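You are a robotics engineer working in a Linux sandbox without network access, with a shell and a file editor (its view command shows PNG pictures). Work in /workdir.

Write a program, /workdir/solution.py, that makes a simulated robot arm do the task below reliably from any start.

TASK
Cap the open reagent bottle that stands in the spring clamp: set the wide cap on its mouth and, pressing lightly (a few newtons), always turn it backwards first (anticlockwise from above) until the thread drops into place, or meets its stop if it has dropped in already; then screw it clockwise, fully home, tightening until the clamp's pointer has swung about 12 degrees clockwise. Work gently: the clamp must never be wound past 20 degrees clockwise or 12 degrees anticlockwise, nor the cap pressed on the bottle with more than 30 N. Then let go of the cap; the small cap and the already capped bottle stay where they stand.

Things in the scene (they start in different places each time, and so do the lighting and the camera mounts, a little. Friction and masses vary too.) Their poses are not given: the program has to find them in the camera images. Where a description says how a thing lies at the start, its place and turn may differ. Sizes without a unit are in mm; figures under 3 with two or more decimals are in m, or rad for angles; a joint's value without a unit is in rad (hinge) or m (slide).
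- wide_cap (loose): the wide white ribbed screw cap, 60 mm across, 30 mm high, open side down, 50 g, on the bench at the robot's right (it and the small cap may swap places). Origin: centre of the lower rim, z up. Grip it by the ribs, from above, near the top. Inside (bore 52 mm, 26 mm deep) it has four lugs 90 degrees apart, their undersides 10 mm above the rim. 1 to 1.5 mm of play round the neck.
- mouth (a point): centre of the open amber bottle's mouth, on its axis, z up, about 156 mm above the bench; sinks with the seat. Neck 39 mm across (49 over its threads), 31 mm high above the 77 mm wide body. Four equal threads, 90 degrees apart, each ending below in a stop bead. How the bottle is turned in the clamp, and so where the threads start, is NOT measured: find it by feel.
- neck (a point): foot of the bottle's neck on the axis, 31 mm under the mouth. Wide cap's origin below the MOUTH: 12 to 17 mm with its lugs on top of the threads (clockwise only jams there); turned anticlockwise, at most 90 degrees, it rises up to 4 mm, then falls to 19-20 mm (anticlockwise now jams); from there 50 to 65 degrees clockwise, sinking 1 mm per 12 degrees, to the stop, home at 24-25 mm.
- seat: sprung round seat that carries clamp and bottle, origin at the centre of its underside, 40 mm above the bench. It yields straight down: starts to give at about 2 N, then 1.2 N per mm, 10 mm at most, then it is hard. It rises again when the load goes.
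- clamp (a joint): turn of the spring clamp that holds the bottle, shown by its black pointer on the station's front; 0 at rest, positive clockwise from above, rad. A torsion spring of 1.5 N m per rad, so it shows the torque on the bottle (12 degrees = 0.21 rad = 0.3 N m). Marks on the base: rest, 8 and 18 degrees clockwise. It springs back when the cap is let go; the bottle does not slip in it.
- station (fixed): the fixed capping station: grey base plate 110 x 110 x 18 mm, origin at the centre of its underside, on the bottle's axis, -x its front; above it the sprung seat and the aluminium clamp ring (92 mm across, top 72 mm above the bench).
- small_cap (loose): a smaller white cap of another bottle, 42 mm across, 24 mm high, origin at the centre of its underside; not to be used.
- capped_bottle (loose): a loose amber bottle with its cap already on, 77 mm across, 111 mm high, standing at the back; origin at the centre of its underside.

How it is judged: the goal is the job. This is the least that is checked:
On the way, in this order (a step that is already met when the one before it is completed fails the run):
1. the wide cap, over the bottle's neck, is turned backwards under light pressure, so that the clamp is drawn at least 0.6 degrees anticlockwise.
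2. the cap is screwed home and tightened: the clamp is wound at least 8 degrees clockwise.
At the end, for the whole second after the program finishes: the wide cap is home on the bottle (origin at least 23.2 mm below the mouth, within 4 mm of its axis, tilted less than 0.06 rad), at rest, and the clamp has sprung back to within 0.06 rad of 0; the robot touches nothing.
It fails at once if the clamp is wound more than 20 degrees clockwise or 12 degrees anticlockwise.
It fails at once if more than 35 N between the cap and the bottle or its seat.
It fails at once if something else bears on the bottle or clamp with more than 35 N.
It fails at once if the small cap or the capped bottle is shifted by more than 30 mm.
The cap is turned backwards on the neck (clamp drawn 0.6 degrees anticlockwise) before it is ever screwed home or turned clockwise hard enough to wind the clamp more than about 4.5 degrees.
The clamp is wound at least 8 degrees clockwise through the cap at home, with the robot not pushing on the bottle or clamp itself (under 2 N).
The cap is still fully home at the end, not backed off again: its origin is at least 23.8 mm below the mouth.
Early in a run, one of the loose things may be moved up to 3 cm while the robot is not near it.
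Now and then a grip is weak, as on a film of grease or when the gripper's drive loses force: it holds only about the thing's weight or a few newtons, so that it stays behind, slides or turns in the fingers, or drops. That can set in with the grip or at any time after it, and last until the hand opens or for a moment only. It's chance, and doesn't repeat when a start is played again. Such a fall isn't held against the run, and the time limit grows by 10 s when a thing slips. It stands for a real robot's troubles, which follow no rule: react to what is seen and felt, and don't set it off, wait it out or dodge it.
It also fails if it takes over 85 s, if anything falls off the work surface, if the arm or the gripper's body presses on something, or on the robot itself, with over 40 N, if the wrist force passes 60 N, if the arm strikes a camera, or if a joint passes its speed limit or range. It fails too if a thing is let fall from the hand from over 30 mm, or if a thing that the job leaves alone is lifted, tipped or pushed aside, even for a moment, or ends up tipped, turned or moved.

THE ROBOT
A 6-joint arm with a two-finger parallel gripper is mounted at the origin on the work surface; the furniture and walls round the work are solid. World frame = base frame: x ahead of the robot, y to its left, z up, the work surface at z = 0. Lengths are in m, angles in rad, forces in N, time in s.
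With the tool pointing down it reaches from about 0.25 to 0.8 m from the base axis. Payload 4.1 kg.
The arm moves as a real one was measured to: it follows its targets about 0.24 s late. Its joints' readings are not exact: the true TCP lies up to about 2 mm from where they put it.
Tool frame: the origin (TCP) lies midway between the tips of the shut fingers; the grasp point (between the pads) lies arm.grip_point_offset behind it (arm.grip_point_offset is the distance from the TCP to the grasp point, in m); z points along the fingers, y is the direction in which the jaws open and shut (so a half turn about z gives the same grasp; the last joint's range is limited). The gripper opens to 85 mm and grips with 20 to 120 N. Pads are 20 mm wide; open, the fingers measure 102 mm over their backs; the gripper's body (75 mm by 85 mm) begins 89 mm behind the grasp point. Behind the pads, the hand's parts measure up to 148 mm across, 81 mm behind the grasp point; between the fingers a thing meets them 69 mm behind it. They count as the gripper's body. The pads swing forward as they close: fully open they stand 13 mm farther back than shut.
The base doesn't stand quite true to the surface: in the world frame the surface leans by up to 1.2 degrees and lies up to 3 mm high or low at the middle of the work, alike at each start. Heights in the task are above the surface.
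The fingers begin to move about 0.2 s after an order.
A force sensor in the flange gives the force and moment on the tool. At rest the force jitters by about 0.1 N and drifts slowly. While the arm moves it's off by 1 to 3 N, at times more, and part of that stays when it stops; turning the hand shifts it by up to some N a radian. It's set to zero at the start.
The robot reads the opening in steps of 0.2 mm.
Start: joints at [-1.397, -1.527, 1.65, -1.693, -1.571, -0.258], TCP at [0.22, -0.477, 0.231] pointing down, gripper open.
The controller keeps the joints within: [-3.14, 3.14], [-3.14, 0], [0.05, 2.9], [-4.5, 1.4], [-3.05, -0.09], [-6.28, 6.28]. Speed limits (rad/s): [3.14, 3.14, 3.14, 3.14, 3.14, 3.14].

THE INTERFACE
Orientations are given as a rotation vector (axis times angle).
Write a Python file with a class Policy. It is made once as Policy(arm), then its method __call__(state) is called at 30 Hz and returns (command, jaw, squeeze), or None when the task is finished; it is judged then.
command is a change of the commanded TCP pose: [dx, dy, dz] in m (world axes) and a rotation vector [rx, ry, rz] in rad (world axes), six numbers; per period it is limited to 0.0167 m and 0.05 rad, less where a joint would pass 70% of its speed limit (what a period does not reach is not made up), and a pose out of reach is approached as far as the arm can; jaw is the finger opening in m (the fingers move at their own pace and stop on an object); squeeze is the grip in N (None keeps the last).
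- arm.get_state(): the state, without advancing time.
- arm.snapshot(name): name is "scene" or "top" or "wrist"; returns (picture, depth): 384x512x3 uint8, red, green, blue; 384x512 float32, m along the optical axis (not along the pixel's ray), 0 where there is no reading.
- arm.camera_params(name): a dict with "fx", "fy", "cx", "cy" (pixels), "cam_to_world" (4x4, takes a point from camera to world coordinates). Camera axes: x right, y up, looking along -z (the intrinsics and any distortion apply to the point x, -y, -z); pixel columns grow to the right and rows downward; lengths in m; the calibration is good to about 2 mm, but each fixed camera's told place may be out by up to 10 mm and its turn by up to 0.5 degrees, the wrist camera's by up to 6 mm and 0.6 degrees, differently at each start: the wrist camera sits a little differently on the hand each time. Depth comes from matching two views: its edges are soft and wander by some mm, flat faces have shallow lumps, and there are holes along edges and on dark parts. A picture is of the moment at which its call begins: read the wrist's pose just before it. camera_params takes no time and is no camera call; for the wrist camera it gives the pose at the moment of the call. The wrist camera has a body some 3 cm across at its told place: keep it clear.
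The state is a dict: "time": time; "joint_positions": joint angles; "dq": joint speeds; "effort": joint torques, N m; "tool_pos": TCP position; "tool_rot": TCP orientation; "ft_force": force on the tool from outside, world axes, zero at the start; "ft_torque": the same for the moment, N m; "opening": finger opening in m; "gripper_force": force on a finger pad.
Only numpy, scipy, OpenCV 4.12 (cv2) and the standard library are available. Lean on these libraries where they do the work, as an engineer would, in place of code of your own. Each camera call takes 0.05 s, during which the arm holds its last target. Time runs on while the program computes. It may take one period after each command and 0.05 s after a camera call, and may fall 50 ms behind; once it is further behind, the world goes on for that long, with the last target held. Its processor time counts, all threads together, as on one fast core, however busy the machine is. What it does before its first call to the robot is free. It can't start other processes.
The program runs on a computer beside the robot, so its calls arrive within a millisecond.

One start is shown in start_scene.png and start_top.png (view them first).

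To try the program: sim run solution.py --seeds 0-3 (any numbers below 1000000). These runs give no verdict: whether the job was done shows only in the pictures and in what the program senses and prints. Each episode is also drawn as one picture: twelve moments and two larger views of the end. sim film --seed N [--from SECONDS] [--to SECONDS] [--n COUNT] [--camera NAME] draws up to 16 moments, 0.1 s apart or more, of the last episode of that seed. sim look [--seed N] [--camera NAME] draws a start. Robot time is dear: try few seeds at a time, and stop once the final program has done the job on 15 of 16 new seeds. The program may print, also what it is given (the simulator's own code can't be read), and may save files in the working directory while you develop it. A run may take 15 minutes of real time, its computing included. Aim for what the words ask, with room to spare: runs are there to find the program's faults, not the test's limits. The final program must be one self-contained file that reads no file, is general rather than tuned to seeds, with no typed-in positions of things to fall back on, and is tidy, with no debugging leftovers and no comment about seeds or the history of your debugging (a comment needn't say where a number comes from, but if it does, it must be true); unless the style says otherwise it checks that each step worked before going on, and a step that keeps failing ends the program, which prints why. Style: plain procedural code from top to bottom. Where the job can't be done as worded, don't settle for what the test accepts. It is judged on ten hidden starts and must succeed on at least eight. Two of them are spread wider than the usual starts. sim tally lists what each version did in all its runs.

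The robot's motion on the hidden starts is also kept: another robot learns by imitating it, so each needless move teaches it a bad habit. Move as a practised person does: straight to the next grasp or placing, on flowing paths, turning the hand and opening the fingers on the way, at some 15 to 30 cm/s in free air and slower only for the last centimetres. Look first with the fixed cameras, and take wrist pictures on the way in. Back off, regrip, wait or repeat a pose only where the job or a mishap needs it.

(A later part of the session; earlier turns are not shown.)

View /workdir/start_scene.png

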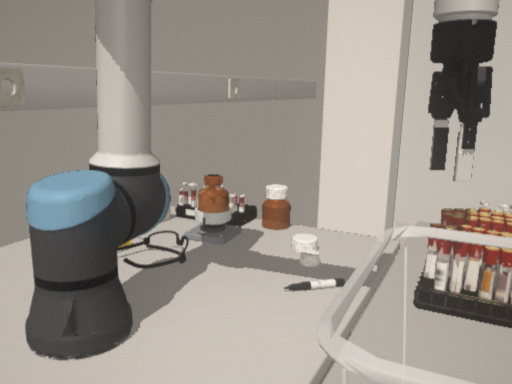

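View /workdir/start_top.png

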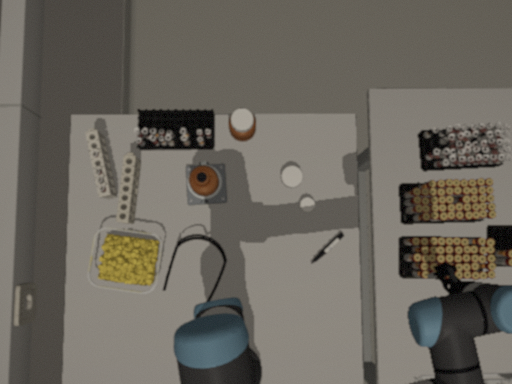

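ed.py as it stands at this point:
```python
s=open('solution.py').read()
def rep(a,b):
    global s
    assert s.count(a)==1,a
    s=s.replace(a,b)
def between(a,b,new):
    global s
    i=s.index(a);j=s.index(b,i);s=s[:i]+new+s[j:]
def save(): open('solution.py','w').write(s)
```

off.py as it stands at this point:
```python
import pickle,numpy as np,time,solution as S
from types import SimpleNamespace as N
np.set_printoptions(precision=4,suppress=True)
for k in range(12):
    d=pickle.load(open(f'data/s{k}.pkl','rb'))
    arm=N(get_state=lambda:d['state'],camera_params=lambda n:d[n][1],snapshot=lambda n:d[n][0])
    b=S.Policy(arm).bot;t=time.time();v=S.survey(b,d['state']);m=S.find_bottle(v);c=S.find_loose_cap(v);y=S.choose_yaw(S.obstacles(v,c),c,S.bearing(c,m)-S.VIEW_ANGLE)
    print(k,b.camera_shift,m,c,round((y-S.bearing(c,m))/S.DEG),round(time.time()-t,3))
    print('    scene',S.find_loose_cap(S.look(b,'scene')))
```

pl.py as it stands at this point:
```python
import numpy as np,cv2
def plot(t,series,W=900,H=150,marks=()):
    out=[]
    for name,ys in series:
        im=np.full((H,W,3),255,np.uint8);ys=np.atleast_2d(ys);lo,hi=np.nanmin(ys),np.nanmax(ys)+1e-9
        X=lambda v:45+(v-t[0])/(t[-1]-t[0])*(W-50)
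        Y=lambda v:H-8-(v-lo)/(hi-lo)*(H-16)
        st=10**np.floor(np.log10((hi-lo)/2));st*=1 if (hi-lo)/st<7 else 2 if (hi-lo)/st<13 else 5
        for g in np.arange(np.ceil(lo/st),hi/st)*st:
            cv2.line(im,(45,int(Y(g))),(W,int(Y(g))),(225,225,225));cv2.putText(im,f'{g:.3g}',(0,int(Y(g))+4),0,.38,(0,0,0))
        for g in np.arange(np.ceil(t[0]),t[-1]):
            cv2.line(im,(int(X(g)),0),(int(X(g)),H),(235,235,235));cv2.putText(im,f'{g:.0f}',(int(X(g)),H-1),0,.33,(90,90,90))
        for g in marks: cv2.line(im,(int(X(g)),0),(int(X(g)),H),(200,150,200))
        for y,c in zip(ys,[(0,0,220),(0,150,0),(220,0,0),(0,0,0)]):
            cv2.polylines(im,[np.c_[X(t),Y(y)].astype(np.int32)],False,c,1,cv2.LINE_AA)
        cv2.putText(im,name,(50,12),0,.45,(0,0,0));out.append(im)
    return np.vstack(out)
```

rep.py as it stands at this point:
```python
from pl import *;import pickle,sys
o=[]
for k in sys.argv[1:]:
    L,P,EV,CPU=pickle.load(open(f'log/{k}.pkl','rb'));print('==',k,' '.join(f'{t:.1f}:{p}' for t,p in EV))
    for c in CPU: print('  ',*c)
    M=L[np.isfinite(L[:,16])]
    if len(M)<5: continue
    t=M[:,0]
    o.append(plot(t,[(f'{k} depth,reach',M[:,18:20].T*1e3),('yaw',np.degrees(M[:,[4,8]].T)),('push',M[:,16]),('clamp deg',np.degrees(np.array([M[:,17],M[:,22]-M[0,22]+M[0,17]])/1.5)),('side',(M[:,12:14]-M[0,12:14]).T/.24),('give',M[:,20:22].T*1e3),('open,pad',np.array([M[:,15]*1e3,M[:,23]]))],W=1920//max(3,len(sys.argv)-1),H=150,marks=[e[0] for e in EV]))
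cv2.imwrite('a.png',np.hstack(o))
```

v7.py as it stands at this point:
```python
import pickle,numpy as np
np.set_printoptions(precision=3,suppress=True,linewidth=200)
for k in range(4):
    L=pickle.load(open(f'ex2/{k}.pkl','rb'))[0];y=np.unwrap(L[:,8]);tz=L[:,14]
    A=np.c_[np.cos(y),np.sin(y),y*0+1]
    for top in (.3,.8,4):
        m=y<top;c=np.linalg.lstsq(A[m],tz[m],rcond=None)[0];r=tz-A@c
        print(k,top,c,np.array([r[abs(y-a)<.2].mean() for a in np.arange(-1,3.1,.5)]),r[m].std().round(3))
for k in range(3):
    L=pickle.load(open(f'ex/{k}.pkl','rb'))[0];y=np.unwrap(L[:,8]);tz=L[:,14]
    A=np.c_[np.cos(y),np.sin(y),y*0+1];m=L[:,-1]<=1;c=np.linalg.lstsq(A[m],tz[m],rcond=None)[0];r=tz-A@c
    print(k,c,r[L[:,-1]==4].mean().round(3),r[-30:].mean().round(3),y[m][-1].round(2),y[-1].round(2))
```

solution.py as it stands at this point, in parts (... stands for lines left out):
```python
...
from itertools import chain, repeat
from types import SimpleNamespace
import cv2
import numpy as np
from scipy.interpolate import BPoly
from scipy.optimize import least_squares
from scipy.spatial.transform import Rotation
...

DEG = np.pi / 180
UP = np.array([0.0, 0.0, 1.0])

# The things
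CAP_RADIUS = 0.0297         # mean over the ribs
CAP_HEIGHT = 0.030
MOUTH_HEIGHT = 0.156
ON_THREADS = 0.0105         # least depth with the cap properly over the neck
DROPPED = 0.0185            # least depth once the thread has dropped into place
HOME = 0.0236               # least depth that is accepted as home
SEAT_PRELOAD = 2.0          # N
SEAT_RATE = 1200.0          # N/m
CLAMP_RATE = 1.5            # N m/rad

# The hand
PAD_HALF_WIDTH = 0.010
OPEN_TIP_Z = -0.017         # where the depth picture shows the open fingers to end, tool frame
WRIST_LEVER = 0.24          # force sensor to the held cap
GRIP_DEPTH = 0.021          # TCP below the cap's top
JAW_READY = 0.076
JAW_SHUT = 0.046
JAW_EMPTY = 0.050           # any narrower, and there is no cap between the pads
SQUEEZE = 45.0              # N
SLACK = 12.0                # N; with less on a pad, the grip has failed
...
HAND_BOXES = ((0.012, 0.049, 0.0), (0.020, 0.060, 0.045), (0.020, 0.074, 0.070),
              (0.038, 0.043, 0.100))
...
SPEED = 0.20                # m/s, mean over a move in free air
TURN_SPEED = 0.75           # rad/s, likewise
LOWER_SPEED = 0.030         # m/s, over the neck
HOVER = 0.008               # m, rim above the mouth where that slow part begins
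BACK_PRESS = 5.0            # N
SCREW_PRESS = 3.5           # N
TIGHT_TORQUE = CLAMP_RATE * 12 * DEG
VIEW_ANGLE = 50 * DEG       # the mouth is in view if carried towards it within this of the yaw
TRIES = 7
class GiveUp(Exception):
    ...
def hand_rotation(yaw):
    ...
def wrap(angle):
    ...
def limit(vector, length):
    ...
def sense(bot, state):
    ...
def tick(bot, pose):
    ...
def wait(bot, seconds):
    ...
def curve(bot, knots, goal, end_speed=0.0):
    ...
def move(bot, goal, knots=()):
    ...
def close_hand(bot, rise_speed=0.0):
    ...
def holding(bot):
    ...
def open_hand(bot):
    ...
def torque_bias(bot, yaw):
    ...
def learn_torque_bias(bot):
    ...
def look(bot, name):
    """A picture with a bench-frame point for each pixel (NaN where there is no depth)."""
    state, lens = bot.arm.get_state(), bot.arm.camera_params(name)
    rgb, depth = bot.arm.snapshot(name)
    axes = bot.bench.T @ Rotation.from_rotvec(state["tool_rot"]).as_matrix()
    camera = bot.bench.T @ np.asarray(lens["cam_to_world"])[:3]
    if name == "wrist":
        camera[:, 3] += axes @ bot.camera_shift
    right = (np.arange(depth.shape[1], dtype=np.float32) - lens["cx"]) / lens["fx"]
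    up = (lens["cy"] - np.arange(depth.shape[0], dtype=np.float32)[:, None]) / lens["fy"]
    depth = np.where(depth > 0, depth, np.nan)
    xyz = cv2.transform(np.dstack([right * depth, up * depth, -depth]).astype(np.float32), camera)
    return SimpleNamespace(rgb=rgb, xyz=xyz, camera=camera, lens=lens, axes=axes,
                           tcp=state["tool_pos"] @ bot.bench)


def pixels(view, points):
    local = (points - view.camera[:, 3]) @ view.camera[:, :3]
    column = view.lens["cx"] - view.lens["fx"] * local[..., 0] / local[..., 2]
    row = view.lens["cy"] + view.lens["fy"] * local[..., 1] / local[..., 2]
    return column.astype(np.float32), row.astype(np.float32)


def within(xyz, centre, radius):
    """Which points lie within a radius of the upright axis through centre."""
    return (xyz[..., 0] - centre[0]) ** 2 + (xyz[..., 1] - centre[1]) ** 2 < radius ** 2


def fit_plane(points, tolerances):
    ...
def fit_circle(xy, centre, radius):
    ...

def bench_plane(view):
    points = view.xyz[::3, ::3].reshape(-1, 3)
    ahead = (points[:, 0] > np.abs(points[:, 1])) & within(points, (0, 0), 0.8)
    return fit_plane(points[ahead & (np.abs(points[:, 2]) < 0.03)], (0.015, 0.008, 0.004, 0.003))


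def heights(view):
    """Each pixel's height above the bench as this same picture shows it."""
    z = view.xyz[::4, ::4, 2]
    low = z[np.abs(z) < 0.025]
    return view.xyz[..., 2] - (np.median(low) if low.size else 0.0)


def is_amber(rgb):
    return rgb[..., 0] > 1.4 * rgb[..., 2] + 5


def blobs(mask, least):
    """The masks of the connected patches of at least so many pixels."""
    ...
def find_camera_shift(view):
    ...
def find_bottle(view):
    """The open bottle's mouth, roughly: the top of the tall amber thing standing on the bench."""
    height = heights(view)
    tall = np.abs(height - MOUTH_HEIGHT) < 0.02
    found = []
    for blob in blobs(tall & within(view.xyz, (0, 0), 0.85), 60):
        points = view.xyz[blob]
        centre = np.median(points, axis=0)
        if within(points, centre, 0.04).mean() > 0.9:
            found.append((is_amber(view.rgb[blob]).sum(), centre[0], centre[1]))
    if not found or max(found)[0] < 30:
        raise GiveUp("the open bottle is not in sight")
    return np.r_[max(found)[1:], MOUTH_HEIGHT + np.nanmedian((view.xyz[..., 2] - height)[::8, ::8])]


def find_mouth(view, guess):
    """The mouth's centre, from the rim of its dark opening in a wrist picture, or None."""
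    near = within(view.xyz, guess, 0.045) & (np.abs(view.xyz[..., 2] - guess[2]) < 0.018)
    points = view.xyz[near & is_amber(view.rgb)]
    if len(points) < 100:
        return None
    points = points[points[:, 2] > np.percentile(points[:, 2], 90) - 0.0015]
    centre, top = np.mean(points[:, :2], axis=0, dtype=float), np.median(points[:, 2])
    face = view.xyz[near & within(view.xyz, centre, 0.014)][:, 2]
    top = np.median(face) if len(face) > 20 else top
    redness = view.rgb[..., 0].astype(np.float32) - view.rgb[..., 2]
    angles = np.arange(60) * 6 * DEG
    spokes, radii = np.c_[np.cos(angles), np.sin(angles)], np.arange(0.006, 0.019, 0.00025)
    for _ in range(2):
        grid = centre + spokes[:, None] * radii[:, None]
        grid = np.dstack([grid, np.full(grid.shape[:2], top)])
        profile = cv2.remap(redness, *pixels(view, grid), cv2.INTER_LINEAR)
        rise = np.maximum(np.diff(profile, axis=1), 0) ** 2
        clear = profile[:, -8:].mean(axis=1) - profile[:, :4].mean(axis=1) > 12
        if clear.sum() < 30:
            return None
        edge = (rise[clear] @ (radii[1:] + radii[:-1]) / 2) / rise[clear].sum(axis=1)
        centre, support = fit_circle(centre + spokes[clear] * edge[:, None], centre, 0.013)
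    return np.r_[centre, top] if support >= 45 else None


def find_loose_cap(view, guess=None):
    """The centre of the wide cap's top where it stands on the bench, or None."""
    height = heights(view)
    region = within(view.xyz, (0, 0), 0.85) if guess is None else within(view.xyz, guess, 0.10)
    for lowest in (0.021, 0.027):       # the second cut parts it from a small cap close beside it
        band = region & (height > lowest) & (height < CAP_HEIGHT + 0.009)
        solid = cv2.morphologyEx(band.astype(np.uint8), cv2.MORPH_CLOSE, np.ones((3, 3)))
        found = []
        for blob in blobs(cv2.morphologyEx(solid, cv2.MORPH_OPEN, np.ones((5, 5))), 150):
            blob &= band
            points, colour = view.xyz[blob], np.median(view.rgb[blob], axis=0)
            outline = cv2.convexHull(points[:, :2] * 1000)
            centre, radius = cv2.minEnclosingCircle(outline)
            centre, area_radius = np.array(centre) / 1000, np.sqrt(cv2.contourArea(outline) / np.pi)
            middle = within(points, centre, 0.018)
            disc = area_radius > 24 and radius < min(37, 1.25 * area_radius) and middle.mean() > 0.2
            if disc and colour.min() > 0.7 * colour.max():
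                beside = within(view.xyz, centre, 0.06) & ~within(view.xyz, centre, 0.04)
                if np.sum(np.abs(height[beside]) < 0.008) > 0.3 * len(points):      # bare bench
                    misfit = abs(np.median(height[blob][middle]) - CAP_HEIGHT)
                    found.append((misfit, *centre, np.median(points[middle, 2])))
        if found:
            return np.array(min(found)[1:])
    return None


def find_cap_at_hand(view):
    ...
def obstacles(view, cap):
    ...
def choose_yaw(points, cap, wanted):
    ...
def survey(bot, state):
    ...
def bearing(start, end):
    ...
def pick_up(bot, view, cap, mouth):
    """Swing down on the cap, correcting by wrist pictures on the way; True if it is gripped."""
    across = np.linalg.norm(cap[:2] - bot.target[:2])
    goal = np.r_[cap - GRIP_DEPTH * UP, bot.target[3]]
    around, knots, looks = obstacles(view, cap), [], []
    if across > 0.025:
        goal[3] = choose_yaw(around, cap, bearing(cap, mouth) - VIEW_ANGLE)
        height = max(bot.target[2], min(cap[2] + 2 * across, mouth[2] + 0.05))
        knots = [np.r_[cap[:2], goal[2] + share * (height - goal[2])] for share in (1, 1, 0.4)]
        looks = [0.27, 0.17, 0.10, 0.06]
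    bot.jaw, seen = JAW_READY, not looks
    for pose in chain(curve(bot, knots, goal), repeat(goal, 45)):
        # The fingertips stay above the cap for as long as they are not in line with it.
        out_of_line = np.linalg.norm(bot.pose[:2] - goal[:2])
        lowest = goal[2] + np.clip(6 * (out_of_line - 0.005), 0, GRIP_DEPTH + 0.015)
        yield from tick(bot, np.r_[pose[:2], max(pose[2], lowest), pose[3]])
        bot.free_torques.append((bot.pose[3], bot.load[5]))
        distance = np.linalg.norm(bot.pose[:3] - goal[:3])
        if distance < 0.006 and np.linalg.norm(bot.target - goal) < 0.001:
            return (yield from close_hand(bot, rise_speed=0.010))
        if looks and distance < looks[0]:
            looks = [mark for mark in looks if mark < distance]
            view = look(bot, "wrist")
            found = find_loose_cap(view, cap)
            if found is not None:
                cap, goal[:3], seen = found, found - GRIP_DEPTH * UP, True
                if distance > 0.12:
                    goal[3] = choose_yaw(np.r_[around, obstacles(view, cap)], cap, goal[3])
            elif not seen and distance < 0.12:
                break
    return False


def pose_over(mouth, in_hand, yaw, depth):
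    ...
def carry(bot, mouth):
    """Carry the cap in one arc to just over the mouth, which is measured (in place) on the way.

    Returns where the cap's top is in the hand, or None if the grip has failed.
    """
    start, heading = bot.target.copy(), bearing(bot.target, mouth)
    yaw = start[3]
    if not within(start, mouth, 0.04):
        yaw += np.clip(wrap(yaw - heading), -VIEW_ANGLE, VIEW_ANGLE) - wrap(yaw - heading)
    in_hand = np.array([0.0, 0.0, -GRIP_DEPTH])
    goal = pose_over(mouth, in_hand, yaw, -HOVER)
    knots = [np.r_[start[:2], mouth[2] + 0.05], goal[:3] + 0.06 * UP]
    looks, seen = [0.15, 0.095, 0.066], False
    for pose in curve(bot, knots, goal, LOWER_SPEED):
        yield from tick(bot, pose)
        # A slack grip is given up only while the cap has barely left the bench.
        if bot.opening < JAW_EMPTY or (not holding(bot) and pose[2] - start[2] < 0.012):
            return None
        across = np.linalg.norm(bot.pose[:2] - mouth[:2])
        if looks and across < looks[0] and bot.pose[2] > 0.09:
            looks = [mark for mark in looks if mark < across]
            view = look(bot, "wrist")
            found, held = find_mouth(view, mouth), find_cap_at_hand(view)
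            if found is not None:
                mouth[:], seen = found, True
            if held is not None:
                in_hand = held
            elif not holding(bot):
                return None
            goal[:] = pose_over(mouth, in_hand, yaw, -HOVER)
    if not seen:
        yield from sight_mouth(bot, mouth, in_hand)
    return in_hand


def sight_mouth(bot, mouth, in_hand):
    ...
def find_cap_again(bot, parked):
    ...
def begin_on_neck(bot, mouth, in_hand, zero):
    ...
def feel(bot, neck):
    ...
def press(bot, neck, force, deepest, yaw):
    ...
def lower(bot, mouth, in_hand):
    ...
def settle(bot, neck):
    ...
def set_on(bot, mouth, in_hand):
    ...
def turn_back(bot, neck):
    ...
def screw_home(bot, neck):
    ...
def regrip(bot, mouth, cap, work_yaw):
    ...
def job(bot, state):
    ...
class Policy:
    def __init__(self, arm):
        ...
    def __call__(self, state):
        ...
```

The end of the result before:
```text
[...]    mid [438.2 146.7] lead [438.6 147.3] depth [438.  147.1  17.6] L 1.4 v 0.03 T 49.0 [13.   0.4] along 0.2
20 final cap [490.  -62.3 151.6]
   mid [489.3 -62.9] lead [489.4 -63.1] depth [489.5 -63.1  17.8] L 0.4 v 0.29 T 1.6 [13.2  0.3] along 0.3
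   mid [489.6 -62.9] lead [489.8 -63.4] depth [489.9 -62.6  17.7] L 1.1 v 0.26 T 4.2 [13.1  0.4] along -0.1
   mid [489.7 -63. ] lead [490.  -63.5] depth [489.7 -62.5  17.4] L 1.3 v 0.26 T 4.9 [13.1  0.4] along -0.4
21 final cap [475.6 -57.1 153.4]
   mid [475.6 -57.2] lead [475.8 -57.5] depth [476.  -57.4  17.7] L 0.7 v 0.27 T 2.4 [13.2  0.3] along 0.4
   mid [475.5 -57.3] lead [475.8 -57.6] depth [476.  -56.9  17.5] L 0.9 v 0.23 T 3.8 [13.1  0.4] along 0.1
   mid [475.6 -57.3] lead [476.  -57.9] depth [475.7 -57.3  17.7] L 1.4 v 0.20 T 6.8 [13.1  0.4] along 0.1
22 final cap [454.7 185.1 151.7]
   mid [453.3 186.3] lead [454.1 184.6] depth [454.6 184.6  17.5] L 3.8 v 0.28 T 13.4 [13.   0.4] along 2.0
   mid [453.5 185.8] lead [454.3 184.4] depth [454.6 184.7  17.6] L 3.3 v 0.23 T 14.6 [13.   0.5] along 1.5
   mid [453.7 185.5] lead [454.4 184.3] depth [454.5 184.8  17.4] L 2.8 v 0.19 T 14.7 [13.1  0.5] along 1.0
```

```bash
cd /workdir; python3 - <<'E'
from ed import *
between("def find_mouth","def find_loose_cap",'''def find_mouth(view, guess):
    """The mouth's centre, from the outline of its flat top in a wrist picture, or None.

    The outline is taken from the depth, because the colours are smeared while the arm moves.
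    """
    z = view.xyz[..., 2]
    near = within(view.xyz, guess, 0.048) & (np.abs(z - guess[2]) < 0.018)
    amber = view.xyz[near & is_amber(view.rgb)]
    if len(amber) < 100:
        return None
    high = np.percentile(amber[:, 2], 90)
    centre = amber[amber[:, 2] > high - 0.0015].mean(axis=0)
    middle = z[near & within(view.xyz, centre, 0.014)]
    if len(middle) < 30:
        return None
    top = np.median(middle)
    flat = (within(view.xyz, centre, 0.028) & (z > top - 0.0014) & (z < top + 0.004)).astype(np.uint8)
    for operation in (cv2.MORPH_CLOSE, cv2.MORPH_OPEN):
        flat = cv2.morphologyEx(flat, operation, np.ones((3, 3)))
    outlines = cv2.findContours(flat, cv2.RETR_EXTERNAL, cv2.CHAIN_APPROX_NONE)[0]
    if not outlines:
        return None
    columns, rows = max(outlines, key=len)[:, 0].T
    edge = view.xyz[rows, columns, :2][near[rows, columns]]
    centre, support = fit_circle(edge, centre[:2].astype(float), MOUTH_RADIUS)
    return np.r_[centre, top] if support > max(40, 0.6 * len(edge)) else None


''')
between("def pixels","def within","")
rep("camera=camera, lens=lens, axes=axes,\n                           tcp=","axes=axes, tcp=")
rep("MOUTH_HEIGHT = 0.156\n","MOUTH_HEIGHT = 0.156\nMOUTH_RADIUS = 0.0176       # of its flat top, as the depth picture shows it\n")
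save()
E
cat > v10.py <<'E'
import pickle,numpy as np,solution as S
from types import SimpleNamespace as N
np.set_printoptions(precision=1,suppress=True,linewidth=200)
fc=S.fit_circle;sup=[]
def f(xy,c,r):
    o=fc(xy,c,r);sup.append(round(o[1]/len(xy),2));return o
S.fit_circle=f
rng=np.random.default_rng(0)
for k in [0,1,2,*range(11,23)]:
  L,P,EV,CPU=pickle.load(open(f'log/{k}.pkl','rb'));ms=[c for c in CPU if c[1]=='find_mouth'];g=np.array(ms[-1][3])/1e3
  v=N(**P[-1][2]);cap=(v.tcp+v.axes@S.find_cap_at_hand(v))*1e3;sup.clear();o=[]
  for c in ms:
    v=N(**[p for p in P if round(p[0],2)==c[0]][0][2]);r=S.find_mouth(v,g+rng.uniform(-1,1,3)*[.017,.017,.01]);o.append(None if r is None else r*1e3-cap)
  print(k,*o,*sup)
for k in range(4):
  L,PI,base,corr,B=pickle.load(open(f'ex2/{k}.pkl','rb'));o=[];sup.clear()
  for n,s,p,im,dep,ph in PI[3:]:
    arm=N(get_state=lambda:s,camera_params=lambda n:p,snapshot=lambda n:(im,dep))
    o.append(S.find_mouth(S.look(N(arm=arm,bench=B,camera_shift=corr),'wrist'),base)*1e3)
  print(*o,*sup)
E
python3 v10.py
```

```text
0 [-0.9 -0.4 -4.3] [-1.3  0.2 -4.5] [-1.2  0.  -4.7] 0.98 0.91 0.98
1 [ 0.3 -0.8 -5.4] [ 0.3 -0.1 -5.1] [ 0.3 -0.1 -5.1] 0.91 0.92 1.0
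2 [-1.6 -1.4 -5.3] [-1.3 -1.4 -5.2] [-1.1 -1.1 -5.2] 0.99 0.95 0.88
11 [-1.3 -0.8 -5. ] [-1.2 -0.6 -5. ] [-0.9 -0.3 -5. ] 0.87 0.91 0.94
12 [ 0.5 -1.  -5.4] [ 0.4 -0.4 -5.1] [ 0.7  0.3 -5.1] 0.92 0.95 0.88
13 [-2.3 -0.4 -5.3] [-1.8 -0.6 -5.1] [-1.3 -0.3 -5. ] 0.92 0.93 0.95
14 [-1.5 -0.3 -5.1] [-1.4 -0.1 -5.1] [-1.  -0.4 -5.1] 0.93 0.93 0.92
15 [-0.5 -0.8 -6.3] [-0.1 -0.7 -5.7] [ 0.3 -0.3 -5.5] 0.94 0.92 0.92
16 [-0.8 -0.4 -4.8] [-0.6 -0.2 -4.9] [-0.5  0.  -4.9] 0.97 0.94 0.95
17 [-0.2 -0.1 -5.3] [ 0.   0.4 -5.3] [ 0.2 -0.1 -5.3] 0.95 0.96 0.94
18 [-0.6  0.1 -4.4] [-0.7  0.5 -4.6] [-0.8  0.5 -4.8] 0.92 0.96 0.98
19 [-0.7 -1.6 -5.6] [-0.6 -1.2 -5.4] [-0.7 -0.8 -5.1] [-1.  -0.9 -5.6] 0.87 0.91 0.9 0.93
20 [-0.5 -0.8 -5.4] [-0.1 -0.3 -5.2] [-0.3 -0.2 -5.1] 0.96 0.94 0.94
21 [ 0.4 -0.3 -5.2] [ 0.5  0.1 -5.1] [ 0.2 -0.1 -5.1] 0.97 0.96 0.97
22 [-0.1 -0.5 -5.2] [-0.  -0.4 -5.2] [-0.1 -0.4 -5.1] 0.97 0.97 0.89
[503.2 133.3 149.3] [502.4 133.1 149.2] [502.4 132.6 149.2] 0.97 0.91 0.9
[509.  108.2 150.3] [508.5 108.5 150.3] [508.1 108.  150.4] 0.97 0.9 0.9
[488.9  32.8 148.5] [488.5  33.8 148.5] [487.4  33.  148.4] 0.91 0.9 0.95
[445.6  24.5 146.7] [445.2  24.5 146.8] [445.4  23.8 146.7] 0.9 0.95 0.95
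```

```bash
cd /workdir; python3 - <<'E'
from ed import *
rep('''def is_amber(''','''def on_bench(view, height, centre, radius):
    """Whether bare bench shows round the thing of that radius that stands at centre."""
    beside = height[within(view.xyz, centre, 1.8 * radius) & ~within(view.xyz, centre, 1.2 * radius)]
    return np.sum(np.abs(beside) < 0.008) > 0.2 * beside.size


def is_amber(''')
rep("if within(points, centre, 0.04).mean() > 0.9:","if within(points, centre, 0.04).mean() > 0.9 and on_bench(view, height, centre, 0.06):")
rep("""            if disc and colour.min() > 0.7 * colour.max():
                beside = within(view.xyz, centre, 0.06) & ~within(view.xyz, centre, 0.04)
                if np.sum(np.abs(height[beside]) < 0.008) > 0.3 * len(points):      # bare bench
                    misfit = abs(np.median(height[blob][middle]) - CAP_HEIGHT)
                    found.append((misfit, *centre, np.median(points[middle, 2])))
""","""            if disc and colour.min() > 0.7 * colour.max() and on_bench(view, height, centre, 0.033):
                misfit = abs(np.median(height[blob][middle]) - CAP_HEIGHT)
                found.append((misfit, *centre, np.median(points[middle, 2])))
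""")
rep('''def heights(view):
    """Each pixel's height above the bench as this same picture shows it."""
    z = view.xyz[::4, ::4, 2]
    low = z[np.abs(z) < 0.025]
    return view.xyz[..., 2] - (np.median(low) if low.size else 0.0)
''','''def bench_level(view):
    """The bench's z as this picture shows it."""
    z = view.xyz[::4, ::4, 2]
    low = z[np.abs(z + 0.005) < 0.02]
    return np.median(low) if low.size else 0.0


def heights(view):
    return view.xyz[..., 2] - bench_level(view)
''')
rep("np.nanmedian((view.xyz[..., 2] - height)[::8, ::8])","bench_level(view)")
rep("""        looks = [0.27,""","""        if height > bot.target[2] + 0.01:
            knots = [np.r_[bot.target[:2], height]] * 2 + knots
        looks = [0.27,""")
rep("out_of_line = np.linalg.norm(bot.pose[:2] - goal[:2])","out_of_line = np.linalg.norm((bot.pose - goal) * [1, 1, 0, 0.02])")
rep("np.abs(z + 0.005) < 0.02]","np.abs(z) < 0.025]")
save()
E
sed -i '/scene/d' off.py; python3 off.py; cat solution.py devtail.py > dev.py;  sim run dev.py --seeds 20-27 | grep -v "drawn\|printed"
cat > mot.py <<'E'
from pl import *;import pickle,sys
o=[]
for k in sys.argv[1:]:
    L,P,EV,CPU=pickle.load(open(f'log/{k}.pkl','rb'));t=L[:,0];v=np.linalg.norm(np.diff(L[:,5:8],axis=0),axis=1)/np.diff(t)
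    o.append(plot(t[1:],[(f'{k} speed',v),('z',L[1:,[3,7]].T),('yaw',np.degrees(L[1:,8])),('pad',L[1:,23])],W=480,H=130,marks=[e[0] for e in EV]))
o+=[o[0]*0]*(-len(o)%4)
cv2.imwrite('b.png',np.vstack([np.hstack(o[i:i+4]) for i in range(0,len(o),4)]))
E
python3 mot.py $(seq 23 30)
```

View /workdir/b.png

```text
0 [ 0.0028 -0.0023  0.0015] [0.4284 0.0534 0.1526] [ 0.4341 -0.0984  0.0242] -50 0.099
1 [-0.0005 -0.0006  0.0023] [0.5023 0.1262 0.1478] [ 0.4481 -0.1133  0.0234] -50 0.073
2 [ 0.004  -0.0014  0.    ] [0.4281 0.1097 0.1518] [ 0.6155 -0.2642  0.0252] -50 0.086
3 [0.002  0.0034 0.0012] [0.4247 0.0857 0.1443] [ 0.5194 -0.1723  0.0161] -50 0.075
4 [-0.0017 -0.0006 -0.0032] [0.5012 0.1113 0.1438] [ 0.4425 -0.1414  0.0178] -50 0.061
5 [-0.0043 -0.002  -0.0013] [0.4866 0.0338 0.1444] [ 0.4942 -0.0865  0.0174] -40 0.064
6 [-0.     -0.0024  0.0035] [0.443  0.0214 0.1536] [ 0.5159 -0.2526  0.0298] -50 0.07
7 [-0.0001  0.0009  0.0022] [0.4979 0.1144 0.1433] [ 0.6147 -0.1202  0.0159] -50 0.072
8 [0.0015 0.0014 0.0017] [0.4572 0.1946 0.1576] [ 0.4924 -0.2533  0.0277] -50 0.062
9 [ 0.003   0.0031 -0.0023] [0.4585 0.0583 0.1469] [ 0.5498 -0.1448  0.0192] -50 0.086
10 [-0.0004 -0.0031  0.0017] [ 0.444  -0.0609  0.1473] [ 0.6526 -0.212   0.0205] -70 0.075
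11 [ 0.0046 -0.0024 -0.0013] [0.4336 0.0698 0.1467] [ 0.5548 -0.2898  0.019 ] -50 0.085
seed 20: ran (14.42 s)
  peaks (forces smoothed over 0.04 s; joint_speed as a share of its limit): {'wrist_N': 7.8, 'joint_speed': 0.23}
    done: the cap is 25.0 mm down and was tightened to 11.8 degrees
    log 24
seed 21: ran (14.28 s)
  peaks (forces smoothed over 0.04 s; joint_speed as a share of its limit): {'wrist_N': 11.63, 'joint_speed': 0.22}
    done: the cap is 24.6 mm down and was tightened to 11.8 degrees
    log 23
seed 22: ran (15.95 s)
  peaks (forces smoothed over 0.04 s; joint_speed as a share of its limit): {'wrist_N': 9.66, 'joint_speed': 0.26}
    done: the cap is 25.3 mm down and was tightened to 11.7 degrees
    log 26
seed 23: ran (16.32 s)
  peaks (forces smoothed over 0.04 s; joint_speed as a share of its limit): {'wrist_N': 6.61, 'joint_speed': 0.25}
    done: the cap is 24.6 mm down and was tightened to 12.0 degrees
    log 25
seed 24: ran (15.25 s)
  peaks (forces smoothed over 0.04 s; joint_speed as a share of its limit): {'wrist_N': 9.87, 'joint_speed': 0.25}
    done: the cap is 25.3 mm down and was tightened to 12.3 degrees
    log 27
seed 25: ran (15.28 s)
  peaks (forces smoothed over 0.04 s; joint_speed as a share of its limit): {'wrist_N': 11.28, 'joint_speed': 0.26}
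    done: the cap is 25.2 mm down and was tightened to 11.8 degrees
    log 30
seed 26: ran (12.82 s)
  peaks (forces smoothed over 0.04 s; joint_speed as a share of its limit): {'wrist_N': 10.34, 'joint_speed': 0.22}
    done: the cap is 25.3 mm down and was tightened to 11.9 degrees
    log 28
seed 27: ran (15.72 s)
  peaks (forces smoothed over 0.04 s; joint_speed as a share of its limit): {'wrist_N': 9.01, 'joint_speed': 0.25}
    done: the cap is 25.0 mm down and was tightened to 11.9 degrees
    log 29
8 run
```

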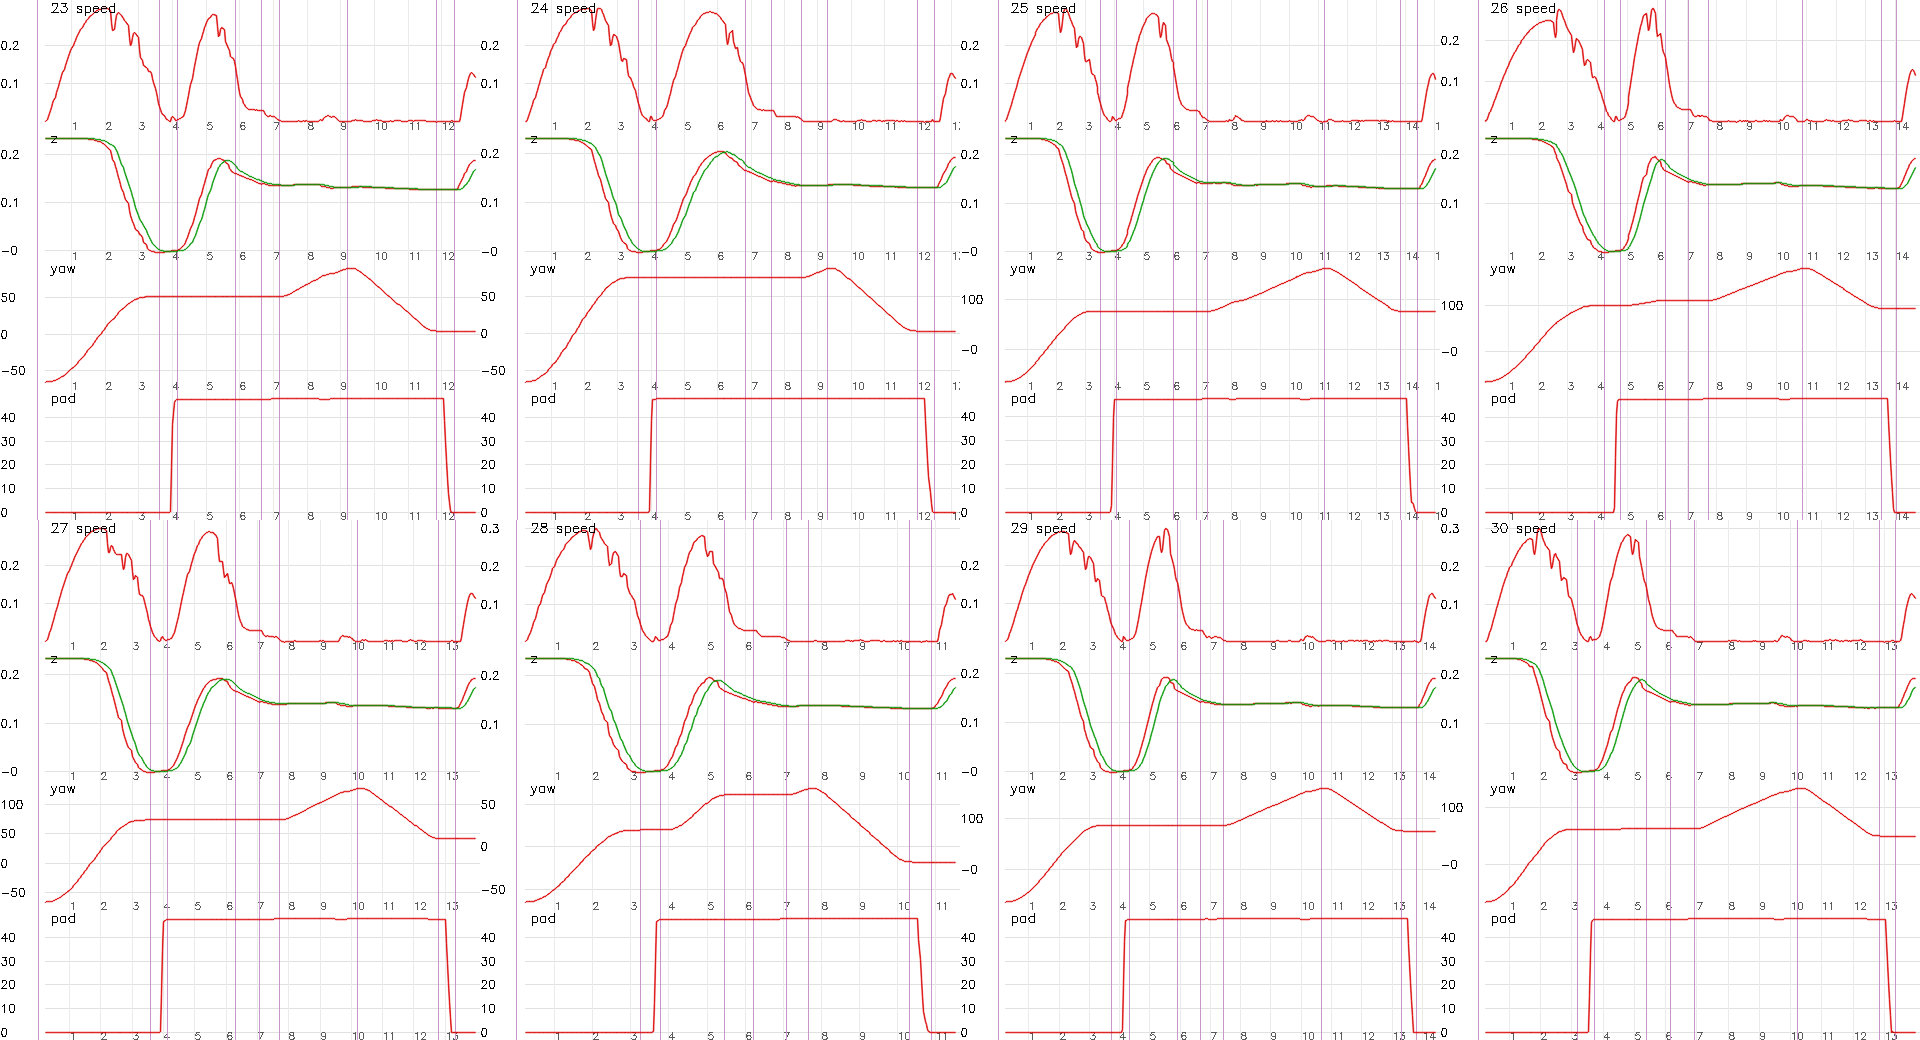

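```bash
cd /workdir; cat > v11.py <<'E'
import pickle,numpy as np,cv2,solution as S,sys
from types import SimpleNamespace as N
np.set_printoptions(precision=1,suppress=True,linewidth=200)
for k in sys.argv[1:]:
  L,P,EV,CPU=pickle.load(open(f'log/{k}.pkl','rb'));ev={}
  for t,n in EV: ev.setdefault(n,t)
  cap=np.array([c for c in CPU if c[1]=='find_loose_cap'][-1][3])/1e3;mo=np.array([c for c in CPU if c[1]=='find_mouth' and c[3]][-1][3])/1e3
  pts=[]
  for t,n,v in P[3:]:
    if t>ev['set_on/lower'] or n!='wrist':continue
    v=N(**v);h=S.heights(v);hand=(S.within(v.xyz,v.tcp,.1)&(v.xyz[...,2]>v.tcp[2]-.015))|S.within(v.xyz,cap,.055)
    ok=(h>.008)&(cv2.dilate(hand.astype(np.uint8),np.ones((9,9)))==0)&(h<.17);ok=cv2.erode(ok.astype(np.uint8),np.ones((3,3)))>0;pts.append(v.xyz[ok][::5])
  pts=np.vstack(pts);best=[1,1,1]
  for r in L[L[:,0]<ev['set_on/lower']]:
    o=pts-r[5:8];c,s=np.cos(r[8]),np.sin(r[8]);x=o[:,0]*c+o[:,1]*s;y=o[:,1]*c-o[:,0]*s
    best[0]=min(best[0],*[np.maximum(np.maximum(abs(x)-a,abs(y)-b),z-o[:,2]).min() for a,b,z in S.HAND_BOXES])
    best[2]=min(best[2],np.linalg.norm(np.c_[x-.077,y-.02,o[:,2]-.188],axis=1).min())
    if r[0]>ev['carry'] and np.linalg.norm(r[5:7]-mo[:2])>.02: best[1]=min(best[1],np.maximum(np.hypot(x,y)-.03,-.011-o[:,2]).min())
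  r=L[np.argmax(L[:,19]>0.008)];i=np.argmax((L[:,0]>ev['set_on/lower'])&(L[:,7]<mo[2]+.011));j=np.argmax(L[:,0]>ev['set_on/settle'])
  print(k,'hand,cap,camera',np.array(best)*1e3,'dist',round(np.linalg.norm(cap[:2]-mo[:2])*1e3),'lat err at entry',round(np.linalg.norm(L[i,5:7]-L[j,1:3])*1e3,2),'give',np.nanmax(abs(L[:,20:22]))*1e3//.1/10,'push %.1f'%np.nanmax(L[:,16]),'clamp',np.degrees(np.array([np.nanmin(L[:,17]),np.nanmax(L[:,17]),L[-20:,22].mean()-L[j,22]])/1.5),'none',[c[:2] for c in CPU if c[3] is None])
E
python3 v11.py $(seq 23 30); python3 rep.py 29 | head -1
sim film --seed 27 --from 13.2 --to 14.7 --n 16 --camera wrist
mk(){ (cat solution.py devtail.py; echo "MODE='$2';PH='$3';DELAY=$4;FAKE=$5;LOOSE=$6;TF=$8"; cat inj.py) > dev_$1.py; sim run dev_$1.py --seeds $7-$7 | grep -v "drawn\|printed\|1 run"; }
mk d weak screw 1.2 1 .0034 28 0.7
cat > inj2.py <<'E'
_F=[None]
def HOOK(bot,ph):
    if _F[0] is None and COND(bot,ph): bot.jaw=.0625;_F[0]=bot.time;print('drop at',bot.time,bot.pose.round(3))
    elif _F[0] and bot.time>_F[0]+.25 and bot.jaw==.0625: bot.jaw=JAW_SHUT
E
(cat solution.py devtail.py; echo "COND=lambda b,p:p=='carry' and b.pose[2]>.04"; cat inj2.py) > dev_e.py; sim run dev_e.py --seeds 29-29 | grep -v "drawn\|printed\|1 run"
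(cat solution.py devtail.py; echo "COND=lambda b,p:p=='carry' and b.pose[2]>.17 and b.target[2]<b.pose[2]-.004"; cat inj2.py) > dev_e.py; sim run dev_e.py --seeds 30-31 | grep -v "drawn\|printed\|1 run"; python3 rep.py 31 32 33 34 | grep "==\|at_hand"
```

```text
23 hand,cap,camera [ 32.7  27.2 123.4] dist 192 lat err at entry 0.28 give 0.1 push 5.7 clamp [-4.6 11.8  0.2] none []
24 hand,cap,camera [ 31.8  23.  109.2] dist 432 lat err at entry 0.25 give 0.5 push 5.5 clamp [-5.7 11.8  0.2] none []
25 hand,cap,camera [ 34.9  23.9 112.2] dist 280 lat err at entry 0.32 give 0.3 push 5.9 clamp [-5.9 12.  -0.1] none []
26 hand,cap,camera [ 22.5  22.7 101.3] dist 155 lat err at entry 0.35 give 0.0 push 5.8 clamp [-5.2 11.7  0.6] none []
27 hand,cap,camera [ 29.4  23.7 129.5] dist 308 lat err at entry 0.22 give 0.1 push 5.7 clamp [-5.  12.3 -0.1] none []
28 hand,cap,camera [ 25.6  23.3 121. ] dist 199 lat err at entry 0.31 give 0.0 push 5.5 clamp [-6.2 11.9 -1.5] none []
29 hand,cap,camera [29.8 25.5 95.9] dist 188 lat err at entry 0.38 give 0.0 push 6.0 clamp [-4.9 11.9  0.1] none []
30 hand,cap,camera [ 30.1  23.  131.6] dist 206 lat err at entry 0.31 give 0.2 push 5.9 clamp [-5.  12.   0.2] none []
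== 29 0.0:pick_up 3.8:pick_up/close_hand 4.3:carry 5.9:set_on/lower 6.7:set_on/settle 7.4:turn_back 10.7:screw_home 13.3:open_hand 13.8:move
picture: /workdir/pics/part_0_27.png
seed 28: ran (16.55 s)
  peaks (forces smoothed over 0.04 s; joint_speed as a share of its limit): {'wrist_N': 8.99, 'joint_speed': 0.23}
    inject 12.5333 0.055755
    done: the cap is 25.3 mm down and was tightened to 11.7 degrees
    log 31
seed 29: ran (17.48 s)
  peaks (forces smoothed over 0.04 s; joint_speed as a share of its limit): {'wrist_N': 14.86, 'joint_speed': 0.25}
    drop at 4.65 [ 0.492 -0.063  0.046  1.093]
    bringing the cap to the bottle did not work: taking the cap afresh
    done: the cap is 25.4 mm down and was tightened to 11.8 degrees
    log 32
seed 30: ran (20.63 s)
  peaks (forces smoothed over 0.04 s; joint_speed as a share of its limit): {'wrist_N': 12.36, 'joint_speed': 0.22}
    drop at 4.8333 [ 0.517 -0.083  0.191  0.39 ]
    bringing the cap to the bottle did not work: taking the cap afresh
    done: the cap is 25.5 mm down and was tightened to 12.2 degrees
    log 33
seed 31: ran (25.0 s)
  peaks (forces smoothed over 0.04 s; joint_speed as a share of its limit): {'wrist_N': 13.91, 'joint_speed': 0.29}
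    drop at 6.1333 [ 0.506 -0.118  0.188  1.895]
    bringing the cap to the bottle did not work: taking the cap afresh
    done: the cap is 24.9 mm down and was tightened to 12.1 degrees
    log 34
2 run
== 31 0.0:pick_up 2.9:pick_up/close_hand 3.4:carry 5.6:set_on/lower 6.4:set_on/settle 6.8:turn_back 11.3:screw_home 14.3:open_hand 14.6:move
   4.95 find_cap_at_hand 14 [0.9, 0.0, -19.3]
   5.13 find_cap_at_hand 10 [0.8, -0.0, -19.3]
   5.25 find_cap_at_hand 12 [1.0, 0.1, -19.3]
   14.63 find_cap_at_hand 12 [1.0, 0.3, -22.1]
== 32 0.0:pick_up 3.5:pick_up/close_hand 4.1:carry 5.2:open_hand 5.6:find_cap_again/move 5.7:find_cap_again/wait 6.0:pick_up 7.5:pick_up/close_hand 8.1:carry 9.5:set_on/lower 10.3:set_on/settle 10.8:turn_back 12.4:screw_home 15.1:open_hand 15.6:move
   4.88 find_cap_at_hand 12 [0.9, -0.2, -20.0]
   5.2 find_cap_at_hand 5 None
   5.58 find_cap_at_hand 11 None
   8.85 find_cap_at_hand 12 [0.7, -0.0, -19.0]
   9.13 find_cap_at_hand 11 [0.8, 0.1, -19.0]
   9.25 find_cap_at_hand 9 [0.8, -0.3, -19.0]
   15.57 find_cap_at_hand 10 [1.7, -0.5, -20.9]
== 33 0.0:pick_up 2.7:pick_up/close_hand 3.2:carry 5.0:set_on/lower 5.4:open_hand 5.7:find_cap_again/move 5.8:find_cap_again/wait 6.1:pick_up 8.2:pick_up/close_hand 8.7:carry 10.4:set_on/lower 11.2:set_on/settle 11.6:turn_back 15.5:screw_home 18.2:open_hand 18.7:move
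   4.38 find_cap_at_hand 12 [0.4, -0.3, -19.4]
   4.67 find_cap_at_hand 11 [0.4, -0.1, -19.5]
   4.75 find_cap_at_hand 10 [0.4, -0.3, -19.4]
   5.73 find_cap_at_hand 6 None
   9.77 find_cap_at_hand 11 [0.7, -0.3, -19.4]
   10.05 find_cap_at_hand 12 [0.7, -0.2, -19.3]
   10.17 find_cap_at_hand 14 [0.7, -0.1, -19.4]
   18.72 find_cap_at_hand 11 [1.1, 0.3, -20.4]
== 34 0.0:pick_up 4.2:pick_up/close_hand 4.8:carry 6.3:set_on/lower 6.7:open_hand 7.0:find_cap_again/move 7.1:find_cap_again/wait 7.4:find_cap_again/move 11.5:find_cap_again/wait 11.7:pick_up 15.1:pick_up/close_hand 15.7:carry 17.1:set_on/lower 17.9:set_on/settle 18.4:turn_back 19.9:screw_home 22.6:open_hand 23.1:move
   5.55 find_cap_at_hand 13 [0.9, 0.1, -19.4]
   5.9 find_cap_at_hand 10 [0.8, -0.0, -19.4]
   6.02 find_cap_at_hand 13 [0.7, -0.0, -19.4]
   7.03 find_cap_at_hand 6 None
   16.47 find_cap_at_hand 12 [0.4, 0.2, -19.2]
   16.75 find_cap_at_hand 12 [0.3, 0.0, -19.2]
   16.9 find_cap_at_hand 13 [0.5, 0.1, -19.2]
   23.08 find_cap_at_hand 9 [0.1, 0.3, -20.1]
```

View /workdir/pics/part_0_27.png

```bash
cd /workdir; ls -t pics | head -5; python3 - <<'E'
import pickle,numpy as np,cv2
I=[]
for k in (33,34):
    L,P,EV,CPU=pickle.load(open(f'log/{k}.pkl','rb'));print([c for c in CPU if c[1] in('find_loose_cap','choose_yaw')])
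    t=[e[0] for e in EV if e[1]=='open_hand'][0];Q=[p[2]['rgb'][...,::-1] for p in P if p[0]>t][:4];I.append(np.hstack(Q))
cv2.imwrite('a.png',np.vstack(I))
E
```

View /workdir/a.png

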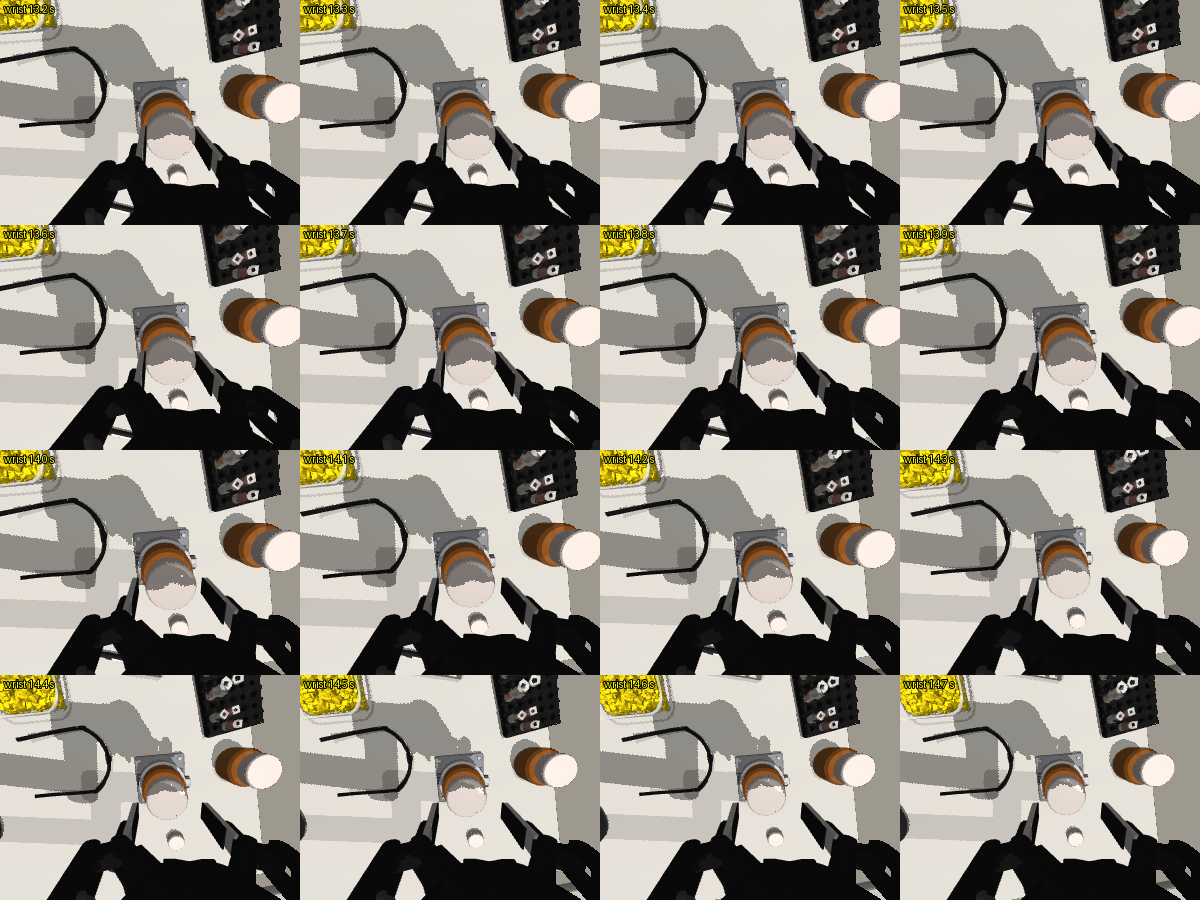

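```text
film_54_31.png
film_54_30.png
film_52_29.png
film_51_28.png
part_0_27.png
[(-0.03, 'find_loose_cap', 23, [442.1, -271.9, 18.7]), (-0.03, 'choose_yaw', 1, np.float64(0.35826072866358294)), (1.25, 'find_loose_cap', 14, [453.3, -265.7, 22.5]), (1.25, 'choose_yaw', 2, np.float64(0.35826072866358294)), (1.77, 'find_loose_cap', 9, [452.5, -265.8, 21.7]), (1.77, 'choose_yaw', 1, np.float64(0.35826072866358294)), (2.05, 'find_loose_cap', 11, [452.1, -266.0, 21.6]), (2.23, 'find_loose_cap', 12, [451.9, -266.8, 21.6]), (6.12, 'find_loose_cap', 26, [518.6, -241.5, 20.5]), (6.12, 'choose_yaw', 1, np.float64(0.6284441649551519)), (6.2, 'find_loose_cap', 11, [516.5, -240.2, 20.4]), (6.2, 'choose_yaw', 1, np.float64(0.6284441649551519)), (7.32, 'find_loose_cap', 10, [518.3, -240.8, 21.4]), (7.32, 'choose_yaw', 1, np.float64(0.6284441649551519)), (7.6, 'find_loose_cap', 12, [518.1, -241.4, 21.7]), (7.78, 'find_loose_cap', 10, [517.9, -241.4, 21.8])]
[(-0.03, 'find_loose_cap', 19, [643.8, -164.9, 28.2]), (-0.03, 'choose_yaw', 1, np.float64(1.8951632185216871)), (2.45, 'find_loose_cap', 7, [621.0, -160.5, 20.5]), (2.45, 'choose_yaw', 1, np.float64(1.8951632185216871)), (3.03, 'find_loose_cap', 10, [622.2, -159.9, 20.7]), (3.03, 'choose_yaw', 1, np.float64(1.8951632185216871)), (3.42, 'find_loose_cap', 13, [620.9, -159.7, 20.7]), (3.67, 'find_loose_cap', 12, [621.0, -159.8, 20.6]), (7.42, 'find_loose_cap', 20, None), (7.42, 'find_loose_cap', 18, None), (11.72, 'find_loose_cap', 17, [609.9, -166.4, 27.7]), (11.72, 'choose_yaw', 1, np.float64(1.317706073586527)), (13.63, 'find_loose_cap', 9, [600.7, -172.7, 20.0]), (13.63, 'choose_yaw', 1, np.float64(1.317706073586527)), (14.15, 'find_loose_cap', 10, [600.8, -171.8, 20.7]), (14.15, 'choose_yaw', 1, np.float64(1.317706073586527)), (14.47, 'find_loose_cap', 10, [601.3, -171.1, 20.7]), (14.68, 'find_loose_cap', 11, [601.1, -171.0, 20.7])]
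```

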